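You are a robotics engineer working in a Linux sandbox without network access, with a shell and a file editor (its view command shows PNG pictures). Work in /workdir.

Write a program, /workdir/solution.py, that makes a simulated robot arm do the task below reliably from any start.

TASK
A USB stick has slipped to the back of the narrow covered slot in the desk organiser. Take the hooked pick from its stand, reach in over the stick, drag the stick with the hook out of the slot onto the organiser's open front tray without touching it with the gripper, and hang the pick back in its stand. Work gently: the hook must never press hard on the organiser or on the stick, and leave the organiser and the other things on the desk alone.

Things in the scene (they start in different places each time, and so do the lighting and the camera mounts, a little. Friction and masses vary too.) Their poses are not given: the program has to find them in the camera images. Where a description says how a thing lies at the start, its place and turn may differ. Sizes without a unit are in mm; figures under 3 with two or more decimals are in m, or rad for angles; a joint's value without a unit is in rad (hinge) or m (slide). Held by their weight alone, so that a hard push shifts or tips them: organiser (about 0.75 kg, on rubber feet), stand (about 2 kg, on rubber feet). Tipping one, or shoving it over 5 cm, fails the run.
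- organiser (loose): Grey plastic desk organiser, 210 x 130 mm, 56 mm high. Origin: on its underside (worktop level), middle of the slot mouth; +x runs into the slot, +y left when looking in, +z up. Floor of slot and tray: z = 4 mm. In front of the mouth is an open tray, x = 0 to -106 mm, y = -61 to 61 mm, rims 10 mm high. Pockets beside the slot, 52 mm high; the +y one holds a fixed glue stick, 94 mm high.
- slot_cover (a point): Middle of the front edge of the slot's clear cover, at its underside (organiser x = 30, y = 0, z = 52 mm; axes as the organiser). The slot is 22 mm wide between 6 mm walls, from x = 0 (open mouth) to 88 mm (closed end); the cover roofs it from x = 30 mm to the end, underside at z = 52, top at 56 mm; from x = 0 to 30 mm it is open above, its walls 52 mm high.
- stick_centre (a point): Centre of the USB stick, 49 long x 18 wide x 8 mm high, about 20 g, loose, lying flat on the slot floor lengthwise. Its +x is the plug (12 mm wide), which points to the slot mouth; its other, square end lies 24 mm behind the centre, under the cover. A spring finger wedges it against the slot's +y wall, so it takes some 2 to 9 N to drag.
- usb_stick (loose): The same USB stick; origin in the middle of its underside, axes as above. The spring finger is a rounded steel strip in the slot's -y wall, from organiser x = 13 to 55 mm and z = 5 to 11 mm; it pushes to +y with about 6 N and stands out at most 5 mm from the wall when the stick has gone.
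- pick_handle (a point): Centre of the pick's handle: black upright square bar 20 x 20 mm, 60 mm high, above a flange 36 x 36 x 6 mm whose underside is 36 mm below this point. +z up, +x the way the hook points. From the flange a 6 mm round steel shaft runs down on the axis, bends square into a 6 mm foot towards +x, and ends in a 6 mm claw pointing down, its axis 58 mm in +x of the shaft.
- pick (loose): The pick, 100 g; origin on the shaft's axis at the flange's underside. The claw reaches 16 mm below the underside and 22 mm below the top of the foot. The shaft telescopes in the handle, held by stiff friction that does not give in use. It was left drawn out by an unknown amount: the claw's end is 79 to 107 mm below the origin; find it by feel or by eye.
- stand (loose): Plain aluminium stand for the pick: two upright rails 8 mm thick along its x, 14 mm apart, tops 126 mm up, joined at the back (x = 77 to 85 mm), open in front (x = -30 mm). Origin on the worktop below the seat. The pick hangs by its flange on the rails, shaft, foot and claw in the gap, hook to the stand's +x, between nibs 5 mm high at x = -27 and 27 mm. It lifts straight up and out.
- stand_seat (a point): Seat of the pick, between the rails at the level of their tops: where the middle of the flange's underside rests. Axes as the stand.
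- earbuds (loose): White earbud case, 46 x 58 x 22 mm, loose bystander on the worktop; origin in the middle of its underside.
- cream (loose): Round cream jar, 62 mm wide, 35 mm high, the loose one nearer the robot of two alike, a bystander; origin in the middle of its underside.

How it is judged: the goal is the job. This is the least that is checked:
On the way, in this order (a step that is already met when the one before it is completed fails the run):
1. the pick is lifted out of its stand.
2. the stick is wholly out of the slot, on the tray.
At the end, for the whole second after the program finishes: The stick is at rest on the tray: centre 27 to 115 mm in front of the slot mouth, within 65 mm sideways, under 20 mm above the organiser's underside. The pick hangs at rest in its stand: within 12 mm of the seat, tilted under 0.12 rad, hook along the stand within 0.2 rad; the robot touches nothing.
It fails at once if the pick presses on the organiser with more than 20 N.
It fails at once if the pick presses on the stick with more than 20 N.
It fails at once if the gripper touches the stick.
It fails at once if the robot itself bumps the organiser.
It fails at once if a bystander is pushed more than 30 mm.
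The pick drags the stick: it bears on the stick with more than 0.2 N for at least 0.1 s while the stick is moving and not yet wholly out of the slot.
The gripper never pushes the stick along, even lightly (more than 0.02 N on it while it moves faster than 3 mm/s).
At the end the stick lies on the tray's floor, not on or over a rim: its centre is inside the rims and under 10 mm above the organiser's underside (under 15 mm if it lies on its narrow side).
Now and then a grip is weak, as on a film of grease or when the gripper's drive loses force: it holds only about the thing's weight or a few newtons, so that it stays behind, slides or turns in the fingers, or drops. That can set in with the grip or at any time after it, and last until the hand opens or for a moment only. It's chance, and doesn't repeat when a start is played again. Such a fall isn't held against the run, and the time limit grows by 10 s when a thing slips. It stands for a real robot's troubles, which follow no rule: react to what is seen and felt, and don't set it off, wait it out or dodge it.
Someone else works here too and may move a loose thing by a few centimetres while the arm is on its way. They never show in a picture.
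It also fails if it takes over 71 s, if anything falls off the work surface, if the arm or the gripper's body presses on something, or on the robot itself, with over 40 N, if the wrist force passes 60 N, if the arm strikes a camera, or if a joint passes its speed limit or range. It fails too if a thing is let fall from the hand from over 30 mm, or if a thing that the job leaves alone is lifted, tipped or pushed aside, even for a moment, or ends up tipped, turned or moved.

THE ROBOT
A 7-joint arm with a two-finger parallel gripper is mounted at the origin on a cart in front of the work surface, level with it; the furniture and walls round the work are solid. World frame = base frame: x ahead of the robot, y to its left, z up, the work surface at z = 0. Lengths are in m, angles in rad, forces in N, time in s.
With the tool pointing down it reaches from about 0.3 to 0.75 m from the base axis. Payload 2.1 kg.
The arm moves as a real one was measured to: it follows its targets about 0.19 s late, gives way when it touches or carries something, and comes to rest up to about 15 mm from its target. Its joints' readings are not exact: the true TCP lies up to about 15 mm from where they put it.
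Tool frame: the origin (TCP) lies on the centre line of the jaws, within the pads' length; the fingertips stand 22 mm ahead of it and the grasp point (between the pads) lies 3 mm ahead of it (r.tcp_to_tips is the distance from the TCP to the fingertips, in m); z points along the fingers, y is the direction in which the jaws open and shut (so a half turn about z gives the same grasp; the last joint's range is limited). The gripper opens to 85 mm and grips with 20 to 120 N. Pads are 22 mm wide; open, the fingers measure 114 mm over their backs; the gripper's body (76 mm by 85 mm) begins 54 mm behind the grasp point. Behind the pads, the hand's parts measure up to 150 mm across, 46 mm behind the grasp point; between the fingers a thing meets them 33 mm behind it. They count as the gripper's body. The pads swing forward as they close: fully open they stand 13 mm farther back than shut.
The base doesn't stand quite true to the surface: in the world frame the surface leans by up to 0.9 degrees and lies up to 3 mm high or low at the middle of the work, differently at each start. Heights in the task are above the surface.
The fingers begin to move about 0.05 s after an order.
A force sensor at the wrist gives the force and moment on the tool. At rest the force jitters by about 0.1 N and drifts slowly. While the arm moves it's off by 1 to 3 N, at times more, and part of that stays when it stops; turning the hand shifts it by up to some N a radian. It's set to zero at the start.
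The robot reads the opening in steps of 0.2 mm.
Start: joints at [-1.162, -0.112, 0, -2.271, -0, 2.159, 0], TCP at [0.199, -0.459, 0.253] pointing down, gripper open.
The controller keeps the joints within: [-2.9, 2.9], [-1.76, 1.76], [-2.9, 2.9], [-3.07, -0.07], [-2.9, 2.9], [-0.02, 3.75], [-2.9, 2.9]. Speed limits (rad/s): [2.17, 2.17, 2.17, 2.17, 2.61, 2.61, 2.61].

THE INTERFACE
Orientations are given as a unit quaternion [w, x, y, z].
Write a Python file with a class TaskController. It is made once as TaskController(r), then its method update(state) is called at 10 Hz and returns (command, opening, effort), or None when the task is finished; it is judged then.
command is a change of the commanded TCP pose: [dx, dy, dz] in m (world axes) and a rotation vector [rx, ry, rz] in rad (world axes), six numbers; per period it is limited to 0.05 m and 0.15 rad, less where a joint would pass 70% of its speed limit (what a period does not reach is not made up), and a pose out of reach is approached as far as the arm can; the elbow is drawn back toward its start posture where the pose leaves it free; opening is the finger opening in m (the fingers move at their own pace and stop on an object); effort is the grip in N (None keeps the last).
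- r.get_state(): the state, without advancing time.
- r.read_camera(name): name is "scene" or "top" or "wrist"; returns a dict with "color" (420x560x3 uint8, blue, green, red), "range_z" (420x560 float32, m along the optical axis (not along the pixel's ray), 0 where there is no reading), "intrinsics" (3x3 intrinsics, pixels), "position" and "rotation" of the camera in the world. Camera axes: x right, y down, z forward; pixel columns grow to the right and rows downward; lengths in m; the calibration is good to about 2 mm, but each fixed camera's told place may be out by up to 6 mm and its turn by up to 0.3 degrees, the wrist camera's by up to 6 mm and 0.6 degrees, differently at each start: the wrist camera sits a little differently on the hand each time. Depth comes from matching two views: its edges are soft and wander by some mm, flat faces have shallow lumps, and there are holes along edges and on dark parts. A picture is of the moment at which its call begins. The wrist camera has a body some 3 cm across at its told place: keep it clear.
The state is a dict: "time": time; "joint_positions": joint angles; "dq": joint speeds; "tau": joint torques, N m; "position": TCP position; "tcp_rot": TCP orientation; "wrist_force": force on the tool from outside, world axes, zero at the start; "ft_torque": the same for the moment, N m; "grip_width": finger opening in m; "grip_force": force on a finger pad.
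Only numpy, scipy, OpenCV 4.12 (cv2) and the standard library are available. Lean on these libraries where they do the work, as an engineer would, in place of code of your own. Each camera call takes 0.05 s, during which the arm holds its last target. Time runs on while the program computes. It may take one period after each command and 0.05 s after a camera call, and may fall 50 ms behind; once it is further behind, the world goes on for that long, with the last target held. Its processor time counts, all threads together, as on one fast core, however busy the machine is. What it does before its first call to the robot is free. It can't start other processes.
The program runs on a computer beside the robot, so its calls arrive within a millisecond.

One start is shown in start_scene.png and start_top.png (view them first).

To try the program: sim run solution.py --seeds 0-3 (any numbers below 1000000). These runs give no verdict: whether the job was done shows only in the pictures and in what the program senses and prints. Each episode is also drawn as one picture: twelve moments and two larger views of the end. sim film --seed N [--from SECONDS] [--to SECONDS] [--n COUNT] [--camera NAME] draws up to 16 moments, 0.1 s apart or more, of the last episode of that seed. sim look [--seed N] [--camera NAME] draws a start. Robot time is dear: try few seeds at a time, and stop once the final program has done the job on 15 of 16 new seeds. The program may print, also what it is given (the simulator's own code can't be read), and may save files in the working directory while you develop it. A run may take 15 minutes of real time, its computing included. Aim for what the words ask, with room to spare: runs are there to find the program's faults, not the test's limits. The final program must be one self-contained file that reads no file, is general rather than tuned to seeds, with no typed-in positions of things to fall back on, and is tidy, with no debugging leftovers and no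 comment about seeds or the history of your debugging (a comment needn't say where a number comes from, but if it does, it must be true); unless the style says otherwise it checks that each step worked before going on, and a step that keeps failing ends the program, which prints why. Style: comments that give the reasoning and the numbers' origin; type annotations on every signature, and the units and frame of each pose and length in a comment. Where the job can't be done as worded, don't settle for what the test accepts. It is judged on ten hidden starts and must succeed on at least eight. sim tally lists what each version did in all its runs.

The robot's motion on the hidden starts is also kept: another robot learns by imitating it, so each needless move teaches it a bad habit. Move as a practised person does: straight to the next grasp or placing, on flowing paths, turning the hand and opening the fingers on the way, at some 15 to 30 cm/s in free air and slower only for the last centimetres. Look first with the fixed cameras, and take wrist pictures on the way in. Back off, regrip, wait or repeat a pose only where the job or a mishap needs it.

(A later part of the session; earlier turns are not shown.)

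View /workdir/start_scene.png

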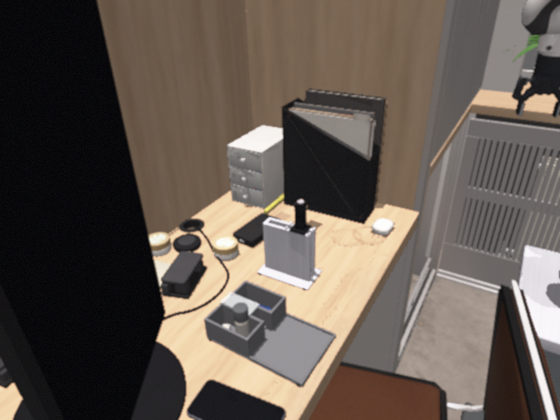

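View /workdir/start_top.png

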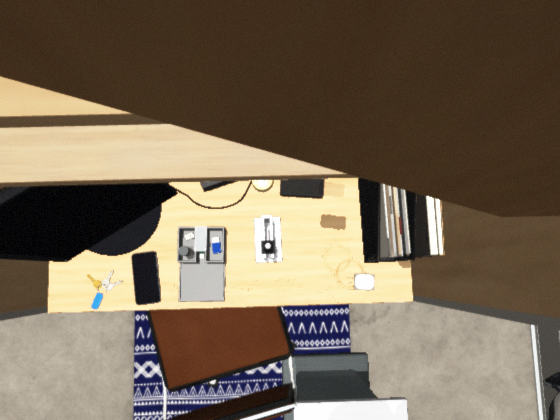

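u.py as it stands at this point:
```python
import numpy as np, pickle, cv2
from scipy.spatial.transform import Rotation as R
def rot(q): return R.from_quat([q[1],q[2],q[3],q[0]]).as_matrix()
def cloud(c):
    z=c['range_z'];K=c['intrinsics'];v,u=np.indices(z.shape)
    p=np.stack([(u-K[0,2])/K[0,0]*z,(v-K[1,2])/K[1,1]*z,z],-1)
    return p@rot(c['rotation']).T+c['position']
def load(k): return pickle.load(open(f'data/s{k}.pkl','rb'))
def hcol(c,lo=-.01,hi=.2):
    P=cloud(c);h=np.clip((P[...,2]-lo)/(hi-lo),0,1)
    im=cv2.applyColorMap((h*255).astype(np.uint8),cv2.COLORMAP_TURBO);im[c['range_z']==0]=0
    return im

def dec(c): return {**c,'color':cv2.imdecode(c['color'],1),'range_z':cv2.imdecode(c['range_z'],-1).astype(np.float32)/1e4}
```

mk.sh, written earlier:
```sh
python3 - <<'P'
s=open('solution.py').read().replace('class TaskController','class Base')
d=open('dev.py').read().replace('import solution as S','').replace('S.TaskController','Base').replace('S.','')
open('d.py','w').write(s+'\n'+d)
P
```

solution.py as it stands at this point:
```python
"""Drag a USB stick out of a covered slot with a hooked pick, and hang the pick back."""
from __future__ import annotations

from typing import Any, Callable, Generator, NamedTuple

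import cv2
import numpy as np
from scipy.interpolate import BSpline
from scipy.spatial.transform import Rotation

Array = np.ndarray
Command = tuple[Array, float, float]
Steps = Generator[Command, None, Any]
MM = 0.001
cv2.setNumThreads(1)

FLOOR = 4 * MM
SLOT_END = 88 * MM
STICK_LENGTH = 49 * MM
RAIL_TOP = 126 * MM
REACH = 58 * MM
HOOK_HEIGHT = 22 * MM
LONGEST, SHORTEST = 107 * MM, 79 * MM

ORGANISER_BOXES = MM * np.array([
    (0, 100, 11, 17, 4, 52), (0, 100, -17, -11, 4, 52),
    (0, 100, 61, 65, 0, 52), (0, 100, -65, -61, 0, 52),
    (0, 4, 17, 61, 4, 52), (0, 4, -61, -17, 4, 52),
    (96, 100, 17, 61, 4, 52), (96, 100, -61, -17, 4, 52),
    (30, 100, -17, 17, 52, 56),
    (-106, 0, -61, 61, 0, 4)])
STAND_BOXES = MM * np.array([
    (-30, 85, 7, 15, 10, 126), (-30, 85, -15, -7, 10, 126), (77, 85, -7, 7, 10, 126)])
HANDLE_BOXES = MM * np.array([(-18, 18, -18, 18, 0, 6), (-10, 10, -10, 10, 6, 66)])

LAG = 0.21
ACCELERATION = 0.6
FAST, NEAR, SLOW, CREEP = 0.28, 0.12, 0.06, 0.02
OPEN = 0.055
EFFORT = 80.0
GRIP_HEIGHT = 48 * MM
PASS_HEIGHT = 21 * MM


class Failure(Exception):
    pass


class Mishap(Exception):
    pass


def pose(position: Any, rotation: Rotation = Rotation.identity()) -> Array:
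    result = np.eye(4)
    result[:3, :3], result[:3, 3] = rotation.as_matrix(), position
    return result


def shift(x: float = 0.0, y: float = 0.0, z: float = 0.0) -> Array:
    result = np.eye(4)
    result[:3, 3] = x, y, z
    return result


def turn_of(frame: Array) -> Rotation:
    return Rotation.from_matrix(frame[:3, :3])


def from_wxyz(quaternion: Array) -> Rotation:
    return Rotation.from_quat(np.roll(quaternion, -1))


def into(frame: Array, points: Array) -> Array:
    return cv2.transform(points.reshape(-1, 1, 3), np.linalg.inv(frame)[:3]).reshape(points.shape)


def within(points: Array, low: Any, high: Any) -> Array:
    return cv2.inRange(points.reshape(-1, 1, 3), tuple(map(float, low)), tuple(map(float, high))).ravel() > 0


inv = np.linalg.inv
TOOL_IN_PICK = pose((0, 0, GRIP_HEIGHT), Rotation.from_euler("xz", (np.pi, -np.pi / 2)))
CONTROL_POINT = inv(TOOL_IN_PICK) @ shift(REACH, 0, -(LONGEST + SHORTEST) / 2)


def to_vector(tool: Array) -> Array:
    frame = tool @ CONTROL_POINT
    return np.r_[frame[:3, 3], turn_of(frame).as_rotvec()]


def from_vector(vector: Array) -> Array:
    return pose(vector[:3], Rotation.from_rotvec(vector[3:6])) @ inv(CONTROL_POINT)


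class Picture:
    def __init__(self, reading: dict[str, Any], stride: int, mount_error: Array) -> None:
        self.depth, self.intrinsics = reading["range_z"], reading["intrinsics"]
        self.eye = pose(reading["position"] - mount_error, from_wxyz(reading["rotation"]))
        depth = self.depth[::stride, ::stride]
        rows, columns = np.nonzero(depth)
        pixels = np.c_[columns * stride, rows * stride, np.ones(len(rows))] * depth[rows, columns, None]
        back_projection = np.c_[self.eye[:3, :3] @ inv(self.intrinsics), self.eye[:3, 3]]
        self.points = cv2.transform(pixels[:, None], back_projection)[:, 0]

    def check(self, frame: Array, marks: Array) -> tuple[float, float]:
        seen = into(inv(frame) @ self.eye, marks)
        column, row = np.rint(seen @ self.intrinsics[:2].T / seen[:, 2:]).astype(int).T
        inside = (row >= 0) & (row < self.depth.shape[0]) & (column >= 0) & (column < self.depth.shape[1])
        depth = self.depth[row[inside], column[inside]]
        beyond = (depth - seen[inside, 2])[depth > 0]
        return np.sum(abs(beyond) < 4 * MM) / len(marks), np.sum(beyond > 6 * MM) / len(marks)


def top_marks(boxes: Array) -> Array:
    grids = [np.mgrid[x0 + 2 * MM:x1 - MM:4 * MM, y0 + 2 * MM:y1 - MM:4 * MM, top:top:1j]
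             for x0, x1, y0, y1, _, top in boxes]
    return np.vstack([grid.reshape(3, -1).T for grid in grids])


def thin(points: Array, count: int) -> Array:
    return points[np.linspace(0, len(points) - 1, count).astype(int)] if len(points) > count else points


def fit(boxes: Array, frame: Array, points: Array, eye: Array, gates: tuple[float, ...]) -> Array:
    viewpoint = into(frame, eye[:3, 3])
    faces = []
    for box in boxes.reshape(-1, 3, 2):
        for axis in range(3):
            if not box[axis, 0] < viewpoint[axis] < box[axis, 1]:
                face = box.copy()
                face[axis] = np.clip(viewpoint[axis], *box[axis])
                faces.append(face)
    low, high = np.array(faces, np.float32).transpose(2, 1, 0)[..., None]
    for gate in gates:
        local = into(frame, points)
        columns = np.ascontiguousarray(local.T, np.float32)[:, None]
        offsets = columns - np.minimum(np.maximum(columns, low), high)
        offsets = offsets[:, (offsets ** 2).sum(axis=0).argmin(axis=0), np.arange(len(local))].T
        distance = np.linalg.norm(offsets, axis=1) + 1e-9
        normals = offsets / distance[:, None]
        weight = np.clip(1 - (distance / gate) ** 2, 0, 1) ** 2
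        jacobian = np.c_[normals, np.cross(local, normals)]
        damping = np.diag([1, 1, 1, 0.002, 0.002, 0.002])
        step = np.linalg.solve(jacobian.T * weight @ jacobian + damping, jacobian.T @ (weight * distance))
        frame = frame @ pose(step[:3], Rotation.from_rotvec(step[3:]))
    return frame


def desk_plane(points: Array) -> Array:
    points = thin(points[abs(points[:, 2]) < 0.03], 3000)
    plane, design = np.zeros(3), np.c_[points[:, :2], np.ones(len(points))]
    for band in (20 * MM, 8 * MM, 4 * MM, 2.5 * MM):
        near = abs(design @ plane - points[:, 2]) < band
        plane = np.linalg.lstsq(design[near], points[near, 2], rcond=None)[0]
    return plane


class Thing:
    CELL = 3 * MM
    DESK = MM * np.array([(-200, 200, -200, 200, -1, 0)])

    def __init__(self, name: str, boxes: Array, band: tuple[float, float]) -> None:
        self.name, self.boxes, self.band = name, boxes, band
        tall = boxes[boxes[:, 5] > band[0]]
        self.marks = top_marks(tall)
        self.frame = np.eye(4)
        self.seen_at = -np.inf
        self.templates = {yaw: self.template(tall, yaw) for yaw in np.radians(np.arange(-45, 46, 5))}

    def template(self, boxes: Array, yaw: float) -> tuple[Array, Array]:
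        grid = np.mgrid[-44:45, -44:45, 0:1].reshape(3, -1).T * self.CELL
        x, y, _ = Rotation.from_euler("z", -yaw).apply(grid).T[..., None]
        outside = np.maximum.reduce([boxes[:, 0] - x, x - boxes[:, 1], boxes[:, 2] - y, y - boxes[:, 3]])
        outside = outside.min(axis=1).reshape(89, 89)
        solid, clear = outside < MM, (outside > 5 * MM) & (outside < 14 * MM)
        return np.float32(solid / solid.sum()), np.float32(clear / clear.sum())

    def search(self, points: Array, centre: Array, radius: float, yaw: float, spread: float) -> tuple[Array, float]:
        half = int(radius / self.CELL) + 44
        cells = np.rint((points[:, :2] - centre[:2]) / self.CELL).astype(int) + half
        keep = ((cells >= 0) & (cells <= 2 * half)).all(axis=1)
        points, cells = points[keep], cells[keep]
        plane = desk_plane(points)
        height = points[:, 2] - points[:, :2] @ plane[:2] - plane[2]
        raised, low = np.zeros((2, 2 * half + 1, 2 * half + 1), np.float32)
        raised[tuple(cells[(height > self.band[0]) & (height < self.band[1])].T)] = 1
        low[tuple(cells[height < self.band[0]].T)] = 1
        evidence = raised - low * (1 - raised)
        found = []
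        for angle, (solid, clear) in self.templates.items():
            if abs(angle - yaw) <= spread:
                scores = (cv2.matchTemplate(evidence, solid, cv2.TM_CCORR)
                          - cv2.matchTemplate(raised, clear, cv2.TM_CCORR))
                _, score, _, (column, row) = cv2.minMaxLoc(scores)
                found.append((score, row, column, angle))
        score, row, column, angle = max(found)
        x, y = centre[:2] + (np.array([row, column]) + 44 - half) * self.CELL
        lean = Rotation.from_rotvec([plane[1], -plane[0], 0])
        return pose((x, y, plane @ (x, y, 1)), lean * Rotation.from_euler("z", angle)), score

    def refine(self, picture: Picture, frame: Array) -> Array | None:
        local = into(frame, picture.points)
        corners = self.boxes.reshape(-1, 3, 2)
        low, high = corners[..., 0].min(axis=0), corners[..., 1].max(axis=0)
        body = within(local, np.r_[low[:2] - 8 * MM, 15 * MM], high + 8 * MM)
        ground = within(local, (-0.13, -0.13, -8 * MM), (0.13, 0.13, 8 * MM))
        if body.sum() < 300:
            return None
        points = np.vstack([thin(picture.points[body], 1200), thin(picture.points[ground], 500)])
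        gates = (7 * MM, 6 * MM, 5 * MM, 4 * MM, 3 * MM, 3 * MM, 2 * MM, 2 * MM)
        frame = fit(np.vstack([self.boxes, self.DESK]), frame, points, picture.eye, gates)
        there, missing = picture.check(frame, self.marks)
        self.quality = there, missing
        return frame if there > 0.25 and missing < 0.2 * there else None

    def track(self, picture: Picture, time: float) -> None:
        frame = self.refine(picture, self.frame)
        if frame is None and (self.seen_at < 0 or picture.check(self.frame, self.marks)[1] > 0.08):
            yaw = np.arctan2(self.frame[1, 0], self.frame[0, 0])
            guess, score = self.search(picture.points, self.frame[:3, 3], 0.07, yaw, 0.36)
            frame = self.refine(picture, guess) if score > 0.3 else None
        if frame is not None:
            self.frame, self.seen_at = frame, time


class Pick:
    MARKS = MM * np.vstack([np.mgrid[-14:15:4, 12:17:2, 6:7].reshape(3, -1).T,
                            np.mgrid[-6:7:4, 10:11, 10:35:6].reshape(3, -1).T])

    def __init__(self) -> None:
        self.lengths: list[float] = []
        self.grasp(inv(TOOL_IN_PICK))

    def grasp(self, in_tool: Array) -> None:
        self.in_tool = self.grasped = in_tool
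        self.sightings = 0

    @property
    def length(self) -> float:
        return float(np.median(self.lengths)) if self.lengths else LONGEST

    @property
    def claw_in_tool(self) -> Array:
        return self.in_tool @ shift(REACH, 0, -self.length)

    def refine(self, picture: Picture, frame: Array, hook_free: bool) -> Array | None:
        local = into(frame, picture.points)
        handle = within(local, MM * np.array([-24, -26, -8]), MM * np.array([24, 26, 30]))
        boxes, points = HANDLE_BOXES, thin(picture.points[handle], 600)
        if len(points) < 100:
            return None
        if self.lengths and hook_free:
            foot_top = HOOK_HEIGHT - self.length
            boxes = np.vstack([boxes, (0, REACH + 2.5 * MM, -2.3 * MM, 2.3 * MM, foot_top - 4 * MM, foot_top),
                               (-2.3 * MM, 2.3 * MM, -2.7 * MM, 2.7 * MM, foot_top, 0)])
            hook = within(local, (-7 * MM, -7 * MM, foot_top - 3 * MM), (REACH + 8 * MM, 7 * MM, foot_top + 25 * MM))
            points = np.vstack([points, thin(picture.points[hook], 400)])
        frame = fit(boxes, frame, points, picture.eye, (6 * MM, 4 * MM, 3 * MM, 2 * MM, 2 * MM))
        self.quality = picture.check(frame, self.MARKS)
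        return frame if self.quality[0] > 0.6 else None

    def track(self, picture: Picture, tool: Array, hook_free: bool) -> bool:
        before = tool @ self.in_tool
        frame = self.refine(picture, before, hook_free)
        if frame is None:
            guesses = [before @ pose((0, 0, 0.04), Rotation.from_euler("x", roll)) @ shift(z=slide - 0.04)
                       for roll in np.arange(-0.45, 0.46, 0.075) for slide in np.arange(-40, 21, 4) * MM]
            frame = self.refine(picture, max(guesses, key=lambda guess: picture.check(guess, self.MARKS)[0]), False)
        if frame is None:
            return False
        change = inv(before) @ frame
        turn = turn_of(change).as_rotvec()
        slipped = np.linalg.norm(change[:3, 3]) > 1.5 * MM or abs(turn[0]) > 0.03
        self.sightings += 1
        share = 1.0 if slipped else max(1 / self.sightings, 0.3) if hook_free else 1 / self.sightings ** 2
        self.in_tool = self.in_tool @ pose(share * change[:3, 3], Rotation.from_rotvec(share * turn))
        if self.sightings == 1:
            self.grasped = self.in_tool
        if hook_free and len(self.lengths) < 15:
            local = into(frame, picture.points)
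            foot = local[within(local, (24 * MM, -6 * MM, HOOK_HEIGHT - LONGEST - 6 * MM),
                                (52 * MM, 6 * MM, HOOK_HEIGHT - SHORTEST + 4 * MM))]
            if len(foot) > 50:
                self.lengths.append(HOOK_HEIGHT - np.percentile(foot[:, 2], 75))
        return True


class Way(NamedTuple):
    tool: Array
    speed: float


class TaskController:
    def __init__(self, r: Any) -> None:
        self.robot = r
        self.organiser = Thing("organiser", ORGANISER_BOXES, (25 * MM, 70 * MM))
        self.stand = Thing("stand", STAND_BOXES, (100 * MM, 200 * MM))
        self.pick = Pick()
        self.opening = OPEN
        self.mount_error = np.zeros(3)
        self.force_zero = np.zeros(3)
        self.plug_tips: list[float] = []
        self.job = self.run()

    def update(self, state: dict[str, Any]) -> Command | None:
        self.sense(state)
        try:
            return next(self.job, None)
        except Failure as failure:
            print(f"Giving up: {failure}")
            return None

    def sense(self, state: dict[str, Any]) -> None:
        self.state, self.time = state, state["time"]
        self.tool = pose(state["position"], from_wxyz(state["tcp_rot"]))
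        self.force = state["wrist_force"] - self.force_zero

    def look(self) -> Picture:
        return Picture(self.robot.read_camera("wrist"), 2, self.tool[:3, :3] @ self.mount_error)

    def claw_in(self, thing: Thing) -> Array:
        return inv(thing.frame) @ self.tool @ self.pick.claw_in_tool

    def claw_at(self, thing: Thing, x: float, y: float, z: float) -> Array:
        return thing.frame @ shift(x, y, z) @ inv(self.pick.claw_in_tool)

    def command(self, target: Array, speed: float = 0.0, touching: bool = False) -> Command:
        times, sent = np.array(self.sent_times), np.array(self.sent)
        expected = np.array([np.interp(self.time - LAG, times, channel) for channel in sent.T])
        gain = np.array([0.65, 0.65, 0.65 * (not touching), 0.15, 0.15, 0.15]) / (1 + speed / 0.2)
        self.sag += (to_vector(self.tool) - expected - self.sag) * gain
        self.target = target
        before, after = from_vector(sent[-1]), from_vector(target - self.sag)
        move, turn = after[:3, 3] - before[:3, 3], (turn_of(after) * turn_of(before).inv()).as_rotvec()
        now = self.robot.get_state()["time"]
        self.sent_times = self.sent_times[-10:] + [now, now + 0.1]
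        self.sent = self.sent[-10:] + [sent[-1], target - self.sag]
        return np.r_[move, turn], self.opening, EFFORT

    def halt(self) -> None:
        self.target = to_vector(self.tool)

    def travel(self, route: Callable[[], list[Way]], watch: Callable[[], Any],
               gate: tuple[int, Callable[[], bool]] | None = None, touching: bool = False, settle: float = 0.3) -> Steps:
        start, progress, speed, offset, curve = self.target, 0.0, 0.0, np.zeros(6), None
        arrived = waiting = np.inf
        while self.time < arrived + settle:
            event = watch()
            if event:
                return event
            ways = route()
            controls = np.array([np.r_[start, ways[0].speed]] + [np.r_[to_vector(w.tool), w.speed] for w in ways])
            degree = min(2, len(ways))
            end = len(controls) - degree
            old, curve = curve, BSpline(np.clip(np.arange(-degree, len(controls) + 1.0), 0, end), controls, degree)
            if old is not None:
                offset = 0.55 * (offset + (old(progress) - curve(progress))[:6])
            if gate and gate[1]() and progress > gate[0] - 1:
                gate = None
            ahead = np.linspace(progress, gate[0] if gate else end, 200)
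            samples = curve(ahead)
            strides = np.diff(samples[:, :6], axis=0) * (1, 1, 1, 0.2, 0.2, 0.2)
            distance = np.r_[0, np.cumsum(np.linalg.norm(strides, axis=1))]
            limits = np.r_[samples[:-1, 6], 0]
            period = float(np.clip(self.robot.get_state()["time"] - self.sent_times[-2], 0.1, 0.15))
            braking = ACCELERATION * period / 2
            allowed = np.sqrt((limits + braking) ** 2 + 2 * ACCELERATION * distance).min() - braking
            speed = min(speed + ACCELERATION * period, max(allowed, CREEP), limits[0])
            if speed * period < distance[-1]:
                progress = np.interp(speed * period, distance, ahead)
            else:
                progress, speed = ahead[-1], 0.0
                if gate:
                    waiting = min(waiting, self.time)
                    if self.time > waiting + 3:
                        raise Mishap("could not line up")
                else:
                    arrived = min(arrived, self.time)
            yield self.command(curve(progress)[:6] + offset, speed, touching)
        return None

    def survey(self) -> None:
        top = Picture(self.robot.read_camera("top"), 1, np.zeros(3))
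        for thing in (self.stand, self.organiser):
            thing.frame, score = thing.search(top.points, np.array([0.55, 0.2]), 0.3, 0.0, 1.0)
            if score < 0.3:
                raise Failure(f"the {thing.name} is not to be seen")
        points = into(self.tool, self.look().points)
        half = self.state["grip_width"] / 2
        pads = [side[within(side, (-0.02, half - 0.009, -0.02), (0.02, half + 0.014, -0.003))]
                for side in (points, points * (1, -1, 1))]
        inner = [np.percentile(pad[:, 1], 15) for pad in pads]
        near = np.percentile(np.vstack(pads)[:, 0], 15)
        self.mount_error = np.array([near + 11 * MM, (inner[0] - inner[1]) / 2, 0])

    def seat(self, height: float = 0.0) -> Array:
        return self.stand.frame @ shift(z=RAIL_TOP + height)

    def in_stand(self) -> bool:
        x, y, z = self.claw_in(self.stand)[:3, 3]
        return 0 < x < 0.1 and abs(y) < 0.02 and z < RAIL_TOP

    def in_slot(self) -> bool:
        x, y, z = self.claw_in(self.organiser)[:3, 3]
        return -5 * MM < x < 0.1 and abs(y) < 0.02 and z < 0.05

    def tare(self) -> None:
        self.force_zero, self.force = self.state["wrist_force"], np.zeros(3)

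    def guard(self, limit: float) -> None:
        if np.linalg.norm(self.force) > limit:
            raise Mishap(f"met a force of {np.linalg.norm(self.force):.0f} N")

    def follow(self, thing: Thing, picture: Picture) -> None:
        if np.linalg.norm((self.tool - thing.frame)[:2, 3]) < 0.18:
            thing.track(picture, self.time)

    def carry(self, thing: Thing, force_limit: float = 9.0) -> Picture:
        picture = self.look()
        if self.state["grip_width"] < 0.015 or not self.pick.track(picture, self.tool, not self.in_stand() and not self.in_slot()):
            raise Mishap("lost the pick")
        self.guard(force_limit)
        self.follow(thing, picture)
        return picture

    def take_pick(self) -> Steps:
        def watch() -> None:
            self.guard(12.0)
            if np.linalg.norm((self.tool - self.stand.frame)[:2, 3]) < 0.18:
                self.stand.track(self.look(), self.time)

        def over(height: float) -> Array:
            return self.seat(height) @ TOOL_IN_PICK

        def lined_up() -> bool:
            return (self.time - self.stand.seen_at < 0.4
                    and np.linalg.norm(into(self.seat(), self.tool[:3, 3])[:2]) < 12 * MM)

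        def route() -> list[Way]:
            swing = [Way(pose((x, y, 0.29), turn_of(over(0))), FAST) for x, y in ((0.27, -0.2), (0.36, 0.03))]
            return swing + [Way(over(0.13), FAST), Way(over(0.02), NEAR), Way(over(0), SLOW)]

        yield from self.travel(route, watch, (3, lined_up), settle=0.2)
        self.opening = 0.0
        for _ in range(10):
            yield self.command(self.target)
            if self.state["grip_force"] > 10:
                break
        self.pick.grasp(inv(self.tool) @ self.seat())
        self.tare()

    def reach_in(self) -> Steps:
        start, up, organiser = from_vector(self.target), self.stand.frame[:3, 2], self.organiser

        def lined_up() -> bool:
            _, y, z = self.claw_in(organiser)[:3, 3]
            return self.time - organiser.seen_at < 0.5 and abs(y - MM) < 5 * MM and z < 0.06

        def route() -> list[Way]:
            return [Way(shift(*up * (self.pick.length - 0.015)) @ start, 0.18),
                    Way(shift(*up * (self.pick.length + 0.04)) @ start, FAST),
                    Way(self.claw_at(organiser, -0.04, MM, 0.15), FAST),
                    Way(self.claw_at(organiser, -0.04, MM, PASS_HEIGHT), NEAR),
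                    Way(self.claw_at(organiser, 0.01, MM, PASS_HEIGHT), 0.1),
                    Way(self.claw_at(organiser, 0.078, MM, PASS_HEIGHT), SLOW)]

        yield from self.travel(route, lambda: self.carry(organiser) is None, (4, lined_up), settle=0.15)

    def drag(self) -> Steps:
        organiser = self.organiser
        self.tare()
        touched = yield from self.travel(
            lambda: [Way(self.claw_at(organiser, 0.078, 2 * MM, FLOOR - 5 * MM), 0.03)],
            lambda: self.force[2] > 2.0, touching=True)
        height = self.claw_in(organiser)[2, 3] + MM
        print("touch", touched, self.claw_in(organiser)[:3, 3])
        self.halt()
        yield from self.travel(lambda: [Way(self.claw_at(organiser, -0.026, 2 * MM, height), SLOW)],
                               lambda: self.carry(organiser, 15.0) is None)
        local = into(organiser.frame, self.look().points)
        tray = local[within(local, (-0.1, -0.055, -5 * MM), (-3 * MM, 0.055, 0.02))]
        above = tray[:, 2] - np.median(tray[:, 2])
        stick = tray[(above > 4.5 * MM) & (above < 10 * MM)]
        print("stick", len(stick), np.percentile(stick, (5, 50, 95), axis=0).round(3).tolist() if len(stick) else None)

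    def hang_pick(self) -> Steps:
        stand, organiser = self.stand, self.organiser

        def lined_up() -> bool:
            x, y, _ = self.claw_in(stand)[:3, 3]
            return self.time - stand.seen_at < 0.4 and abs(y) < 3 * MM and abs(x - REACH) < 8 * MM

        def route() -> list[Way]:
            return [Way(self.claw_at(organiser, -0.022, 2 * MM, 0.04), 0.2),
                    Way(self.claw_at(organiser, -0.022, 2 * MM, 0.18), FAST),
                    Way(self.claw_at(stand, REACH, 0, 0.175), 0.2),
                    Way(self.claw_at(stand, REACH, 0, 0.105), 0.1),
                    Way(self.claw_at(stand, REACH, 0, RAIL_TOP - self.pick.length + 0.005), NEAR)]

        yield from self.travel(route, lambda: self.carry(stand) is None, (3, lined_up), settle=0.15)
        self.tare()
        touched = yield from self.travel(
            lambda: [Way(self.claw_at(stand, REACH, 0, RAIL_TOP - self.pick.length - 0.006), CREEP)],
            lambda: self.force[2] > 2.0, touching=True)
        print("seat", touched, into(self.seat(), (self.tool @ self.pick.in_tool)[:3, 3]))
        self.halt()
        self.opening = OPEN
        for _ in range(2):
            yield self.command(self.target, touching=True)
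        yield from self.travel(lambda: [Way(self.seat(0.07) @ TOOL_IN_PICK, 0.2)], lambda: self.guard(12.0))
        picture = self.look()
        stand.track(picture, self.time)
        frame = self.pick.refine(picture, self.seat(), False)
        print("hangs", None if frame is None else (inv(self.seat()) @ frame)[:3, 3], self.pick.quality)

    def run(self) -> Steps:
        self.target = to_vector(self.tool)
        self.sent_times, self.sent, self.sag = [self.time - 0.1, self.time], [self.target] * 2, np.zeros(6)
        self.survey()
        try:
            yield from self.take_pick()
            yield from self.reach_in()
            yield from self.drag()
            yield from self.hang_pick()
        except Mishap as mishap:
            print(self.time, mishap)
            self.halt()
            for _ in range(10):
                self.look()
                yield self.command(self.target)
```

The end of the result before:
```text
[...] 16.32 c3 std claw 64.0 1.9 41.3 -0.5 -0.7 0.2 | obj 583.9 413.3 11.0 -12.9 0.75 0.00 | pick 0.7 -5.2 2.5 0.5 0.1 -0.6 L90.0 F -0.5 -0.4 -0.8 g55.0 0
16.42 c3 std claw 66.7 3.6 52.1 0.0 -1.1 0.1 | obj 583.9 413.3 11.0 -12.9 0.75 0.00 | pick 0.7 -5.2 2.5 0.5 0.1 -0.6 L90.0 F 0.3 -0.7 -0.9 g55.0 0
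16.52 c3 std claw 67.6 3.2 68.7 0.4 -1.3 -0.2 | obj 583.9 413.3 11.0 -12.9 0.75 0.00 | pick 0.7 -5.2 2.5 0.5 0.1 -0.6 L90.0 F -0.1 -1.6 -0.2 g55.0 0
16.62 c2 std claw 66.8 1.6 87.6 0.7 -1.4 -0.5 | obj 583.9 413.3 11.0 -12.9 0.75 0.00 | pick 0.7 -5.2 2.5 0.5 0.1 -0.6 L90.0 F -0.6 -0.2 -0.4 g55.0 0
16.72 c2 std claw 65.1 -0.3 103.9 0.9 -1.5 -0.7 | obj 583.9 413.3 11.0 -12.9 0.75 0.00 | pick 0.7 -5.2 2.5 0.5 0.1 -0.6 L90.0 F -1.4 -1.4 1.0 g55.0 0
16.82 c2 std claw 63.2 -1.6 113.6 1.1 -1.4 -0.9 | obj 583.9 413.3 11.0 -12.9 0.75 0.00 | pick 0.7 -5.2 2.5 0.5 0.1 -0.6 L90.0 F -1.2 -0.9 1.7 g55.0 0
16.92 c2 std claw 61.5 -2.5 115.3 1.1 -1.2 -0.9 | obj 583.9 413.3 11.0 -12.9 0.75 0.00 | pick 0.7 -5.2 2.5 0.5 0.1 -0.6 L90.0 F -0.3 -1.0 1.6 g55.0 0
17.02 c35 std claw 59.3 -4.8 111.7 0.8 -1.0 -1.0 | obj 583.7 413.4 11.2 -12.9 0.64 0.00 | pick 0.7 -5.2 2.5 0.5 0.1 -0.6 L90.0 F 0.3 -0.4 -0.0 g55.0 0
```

```bash
cd /workdir; python3 - <<'E'
s=open('solution.py').read()
s=s.replace("ACCELERATION = 0.6","ACCELERATION = 0.45").replace("PASS_HEIGHT = 21","PASS_HEIGHT = 20").replace("[0.65, 0.65, 0.65 *","[0.5, 0.5, 0.5 *")
s=s.replace('''            return (self.time - self.stand.seen_at < 0.4
                    and np.linalg.norm(into(self.seat(), self.tool[:3, 3])[:2]) < 12 * MM)''','''            return self.time - self.stand.seen_at < 0.4''')
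s=s.replace("[Way(over(0.13), FAST), Way(over(0.02), NEAR), Way(over(0), SLOW)]","[Way(over(0.125), 0.2), Way(over(0.03), 0.1), Way(over(0), 0.05)]").replace("(3, lined_up), settle=0.2)","(3, lined_up), settle=0.3)")
s=s.replace('''Way(self.claw_at(organiser, -0.04, MM, 0.15), FAST),
                    Way(self.claw_at(organiser, -0.04, MM, PASS_HEIGHT), NEAR),
                    Way(self.claw_at(organiser, 0.01, MM, PASS_HEIGHT), 0.1),
                    Way(self.claw_at(organiser, 0.078, MM, PASS_HEIGHT), SLOW)]''','''Way(self.claw_at(organiser, -0.035, 0, 0.15), FAST),
                    Way(self.claw_at(organiser, -0.035, 0, PASS_HEIGHT), 0.07),
                    Way(self.claw_at(organiser, 0.005, 0, PASS_HEIGHT), 0.07),
                    Way(self.claw_at(organiser, 0.079, MM, PASS_HEIGHT), 0.07)]''').replace("0.078, 2 * MM","0.079, 2 * MM").replace("[2, 3] + MM","[2, 3] + 1.5 * MM").replace("height), SLOW)","height), 0.05)")
open('solution.py','w').write(s)
E
cat > summ.py <<'E'
import sys,glob,os
from u import *
import solution as S
np.set_printoptions(precision=1,suppress=True,linewidth=250)
v=lambda T:np.r_[T[:3,3]*1000,np.degrees(S.turn_of(T).as_rotvec())]
for f in sorted(glob.glob('data/r_*'),key=os.path.getmtime)[-int(sys.argv[1]):]:
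    log,_=pickle.load(open(f,'rb'));O=[];D=[];Pk=[];Fo=[];org=[];std=[]
    for l in log:
        st=l['st'];T=S.pose(st['position'],S.from_wxyz(st['tcp_rot']));claw=T@l['in_tool']@S.shift(.058,0,-l['L'])
        if l['oseen']>0:org.append(v(l['org']))
        if l['sseen']>0:std.append(v(l['std']))
        if .015<st['grip_width']<.022:
            O.append(v(S.inv(l['org'])@claw));D.append(v(S.inv(l['std'])@claw));Pk.append(np.r_[v(S.TOOL_IN_PICK@l['in_tool']),st['grip_force']]);Fo.append(st['wrist_force'])
    print(f,f"T{log[-1]['st']['time']:.1f} L{log[-1]['L']*1000:.0f}",'orgmove',np.ptp(org,axis=0)[[0,1,5]] if org else 0,'stdmove',np.ptp(std,axis=0)[[0,1,5]],'first',(std[0]-v(log[0]['std']))[:2],(org[0]-v(log[0]['org']))[:2] if org else 0)
    if not O: continue
    O,D,Pk=map(np.array,(O,D,Pk));m=(O[:,0]>-3)&(O[:,2]<50)&(abs(O[:,1])<30);n=(D[:,2]<128)&(abs(D[:,1])<30)&(np.arange(len(D))>len(D)/2)
    if m.any():print('   slot x',O[m,0].max().round(1),'y',O[m,1].min().round(1),O[m,1].max().round(1),'z',O[m,2].max().round(1),'Fx',np.ptp(np.array(Fo)[m,0]).round(1),end=' ')
    if n.any():print('hang entry',D[n][0,:2],'y',D[n,1].min().round(1),D[n,1].max().round(1),end=' ')
    print('pick',Pk[3],'range',np.ptp(Pk[3:],axis=0))
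E
sh mk.sh; sim run d.py --seeds 3-10 | grep -v -E "printed|drawn"; python3 summ.py 8
```

```text
seed 3: ran (7.83 s, 0.38 s of it while the program computed)
  peaks (forces smoothed over 0.04 s; joint_speed as a share of its limit): {'wrist_N': 3.18, 'joint_speed': 0.48}
    4.825 met a force of 10 N
    data/r_565_320.pkl
seed 4: ran (8.25 s, 0.2 s of it while the program computed)
  peaks (forces smoothed over 0.04 s; joint_speed as a share of its limit): {'wrist_N': 5.37, 'joint_speed': 0.37}
    5.4 met a force of 25 N
    data/r_544_179.pkl
seed 5: ran (7.81 s, 0.31 s of it while the program computed)
  peaks (forces smoothed over 0.04 s; joint_speed as a share of its limit): {'wrist_N': 3.26, 'joint_speed': 0.46}
    4.9 met a force of 12 N
    data/r_550_377.pkl
seed 6: ran (8.41 s, 0.26 s of it while the program computed)
  peaks (forces smoothed over 0.04 s; joint_speed as a share of its limit): {'wrist_N': 3.85, 'joint_speed': 0.37}
    5.5 met a force of 18 N
    data/r_556_116.pkl
seed 7: ran (7.57 s, 0.27 s of it while the program computed)
  peaks (forces smoothed over 0.04 s; joint_speed as a share of its limit): {'wrist_N': 3.48, 'joint_speed': 0.44}
    4.5417 met a force of 13 N
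    data/r_619_299.pkl
seed 8: ran (8.07 s, 0.22 s of it while the program computed)
  peaks (forces smoothed over 0.04 s; joint_speed as a share of its limit): {'wrist_N': 4.17, 'joint_speed': 0.39}
    5.1667 met a force of 14 N
    data/r_553_050.pkl
seed 9: ran (7.78 s, 0.18 s of it while the program computed)
  peaks (forces smoothed over 0.04 s; joint_speed as a share of its limit): {'wrist_N': 3.23, 'joint_speed': 0.41}
    4.9333 met a force of 9 N
    data/r_577_398.pkl
seed 10: ran (8.13 s, 0.38 s of it while the program computed)
  peaks (forces smoothed over 0.04 s; joint_speed as a share of its limit): {'wrist_N': 3.55, 'joint_speed': 0.35}
    5.2333 met a force of 12 N
    data/r_559_095.pkl
8 run
data/r_565_320.pkl T6.4 L107 orgmove 0 stdmove [5.3 2.5 0.4] first [ 6.6 -1.5] 0
hang entry [57.8 -4.1] y -4.1 -2.5 pick [-0.4  1.  -0.5 -0.4  0.3 -0.  78. ] range [0.  0.  0.  0.  0.  0.  0.1]
data/r_556_116.pkl T7.0 L107 orgmove 0 stdmove [1.1 3.  0.5] first [10.8 -0.8] 0
hang entry [61.  -1.7] y -1.7 0.3 pick [-0.4 -0.1  1.9 -0.1  0.1  0.6 78. ] range [0.  0.  0.  0.  0.  0.  0.1]
data/r_550_377.pkl T6.5 L107 orgmove 0 stdmove [1.1 3.4 0.2] first [11.  -7.5] 0
hang entry [58.1 -6.1] y -6.1 -5.3 pick [-0.2  0.1  0.4 -0.9 -0.1 -0.2 78. ] range [0. 0. 0. 0. 0. 0. 0.]
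data/r_544_179.pkl T7.0 L107 orgmove 0 stdmove [1.6 2.3 0.3] first [19.1 -6.5] 0
hang entry [62.6 -0.6] y -0.6 0.8 pick [-0.3  0.3  0.8 -0.1 -0.2  0.7 77.9] range [0.  0.  0.  0.  0.  0.  0.6]
data/r_619_299.pkl T6.1 L107 orgmove 0 stdmove [5.8 3.2 0.2] first [ 9.1 -3.5] 0
hang entry [61.1 -4.2] y -4.2 -2.0 pick [ 0.1  1.4 -0.3 -0.8 -0.2  0.2 78. ] range [0. 0. 0. 0. 0. 0. 0.]
data/r_559_095.pkl T6.8 L107 orgmove 0 stdmove [1.7 4.1 0.4] first [ 5.7 -8.3] 0
hang entry [57.9 -6. ] y -6.0 -4.2 pick [-0.4  1.1 -0.4 -0.9  0.3 -0.2 78. ] range [0. 0. 0. 0. 0. 0. 0.]
data/r_553_050.pkl T6.7 L107 orgmove 0 stdmove [7.3 2.7 0.8] first [ 7.4 -0.2] 0
hang entry [63.8 -2.5] y -2.5 -1.3 pick [ 0.2  0.8  1.2 -0.4 -0.3  0.4  0.8] range [0.  0.  0.  0.  0.  0.  2.1]
data/r_577_398.pkl T6.5 L107 orgmove 0 stdmove [1.3 2.3 0.2] first [ 3.9 -3. ] 0
hang entry [56.9 -5. ] y -5.1 -3.0 pick [-0.1  2.   0.5 -1.  -0.  -0.1 78. ] range [0. 0. 0. 0. 0. 0. 0.]
```

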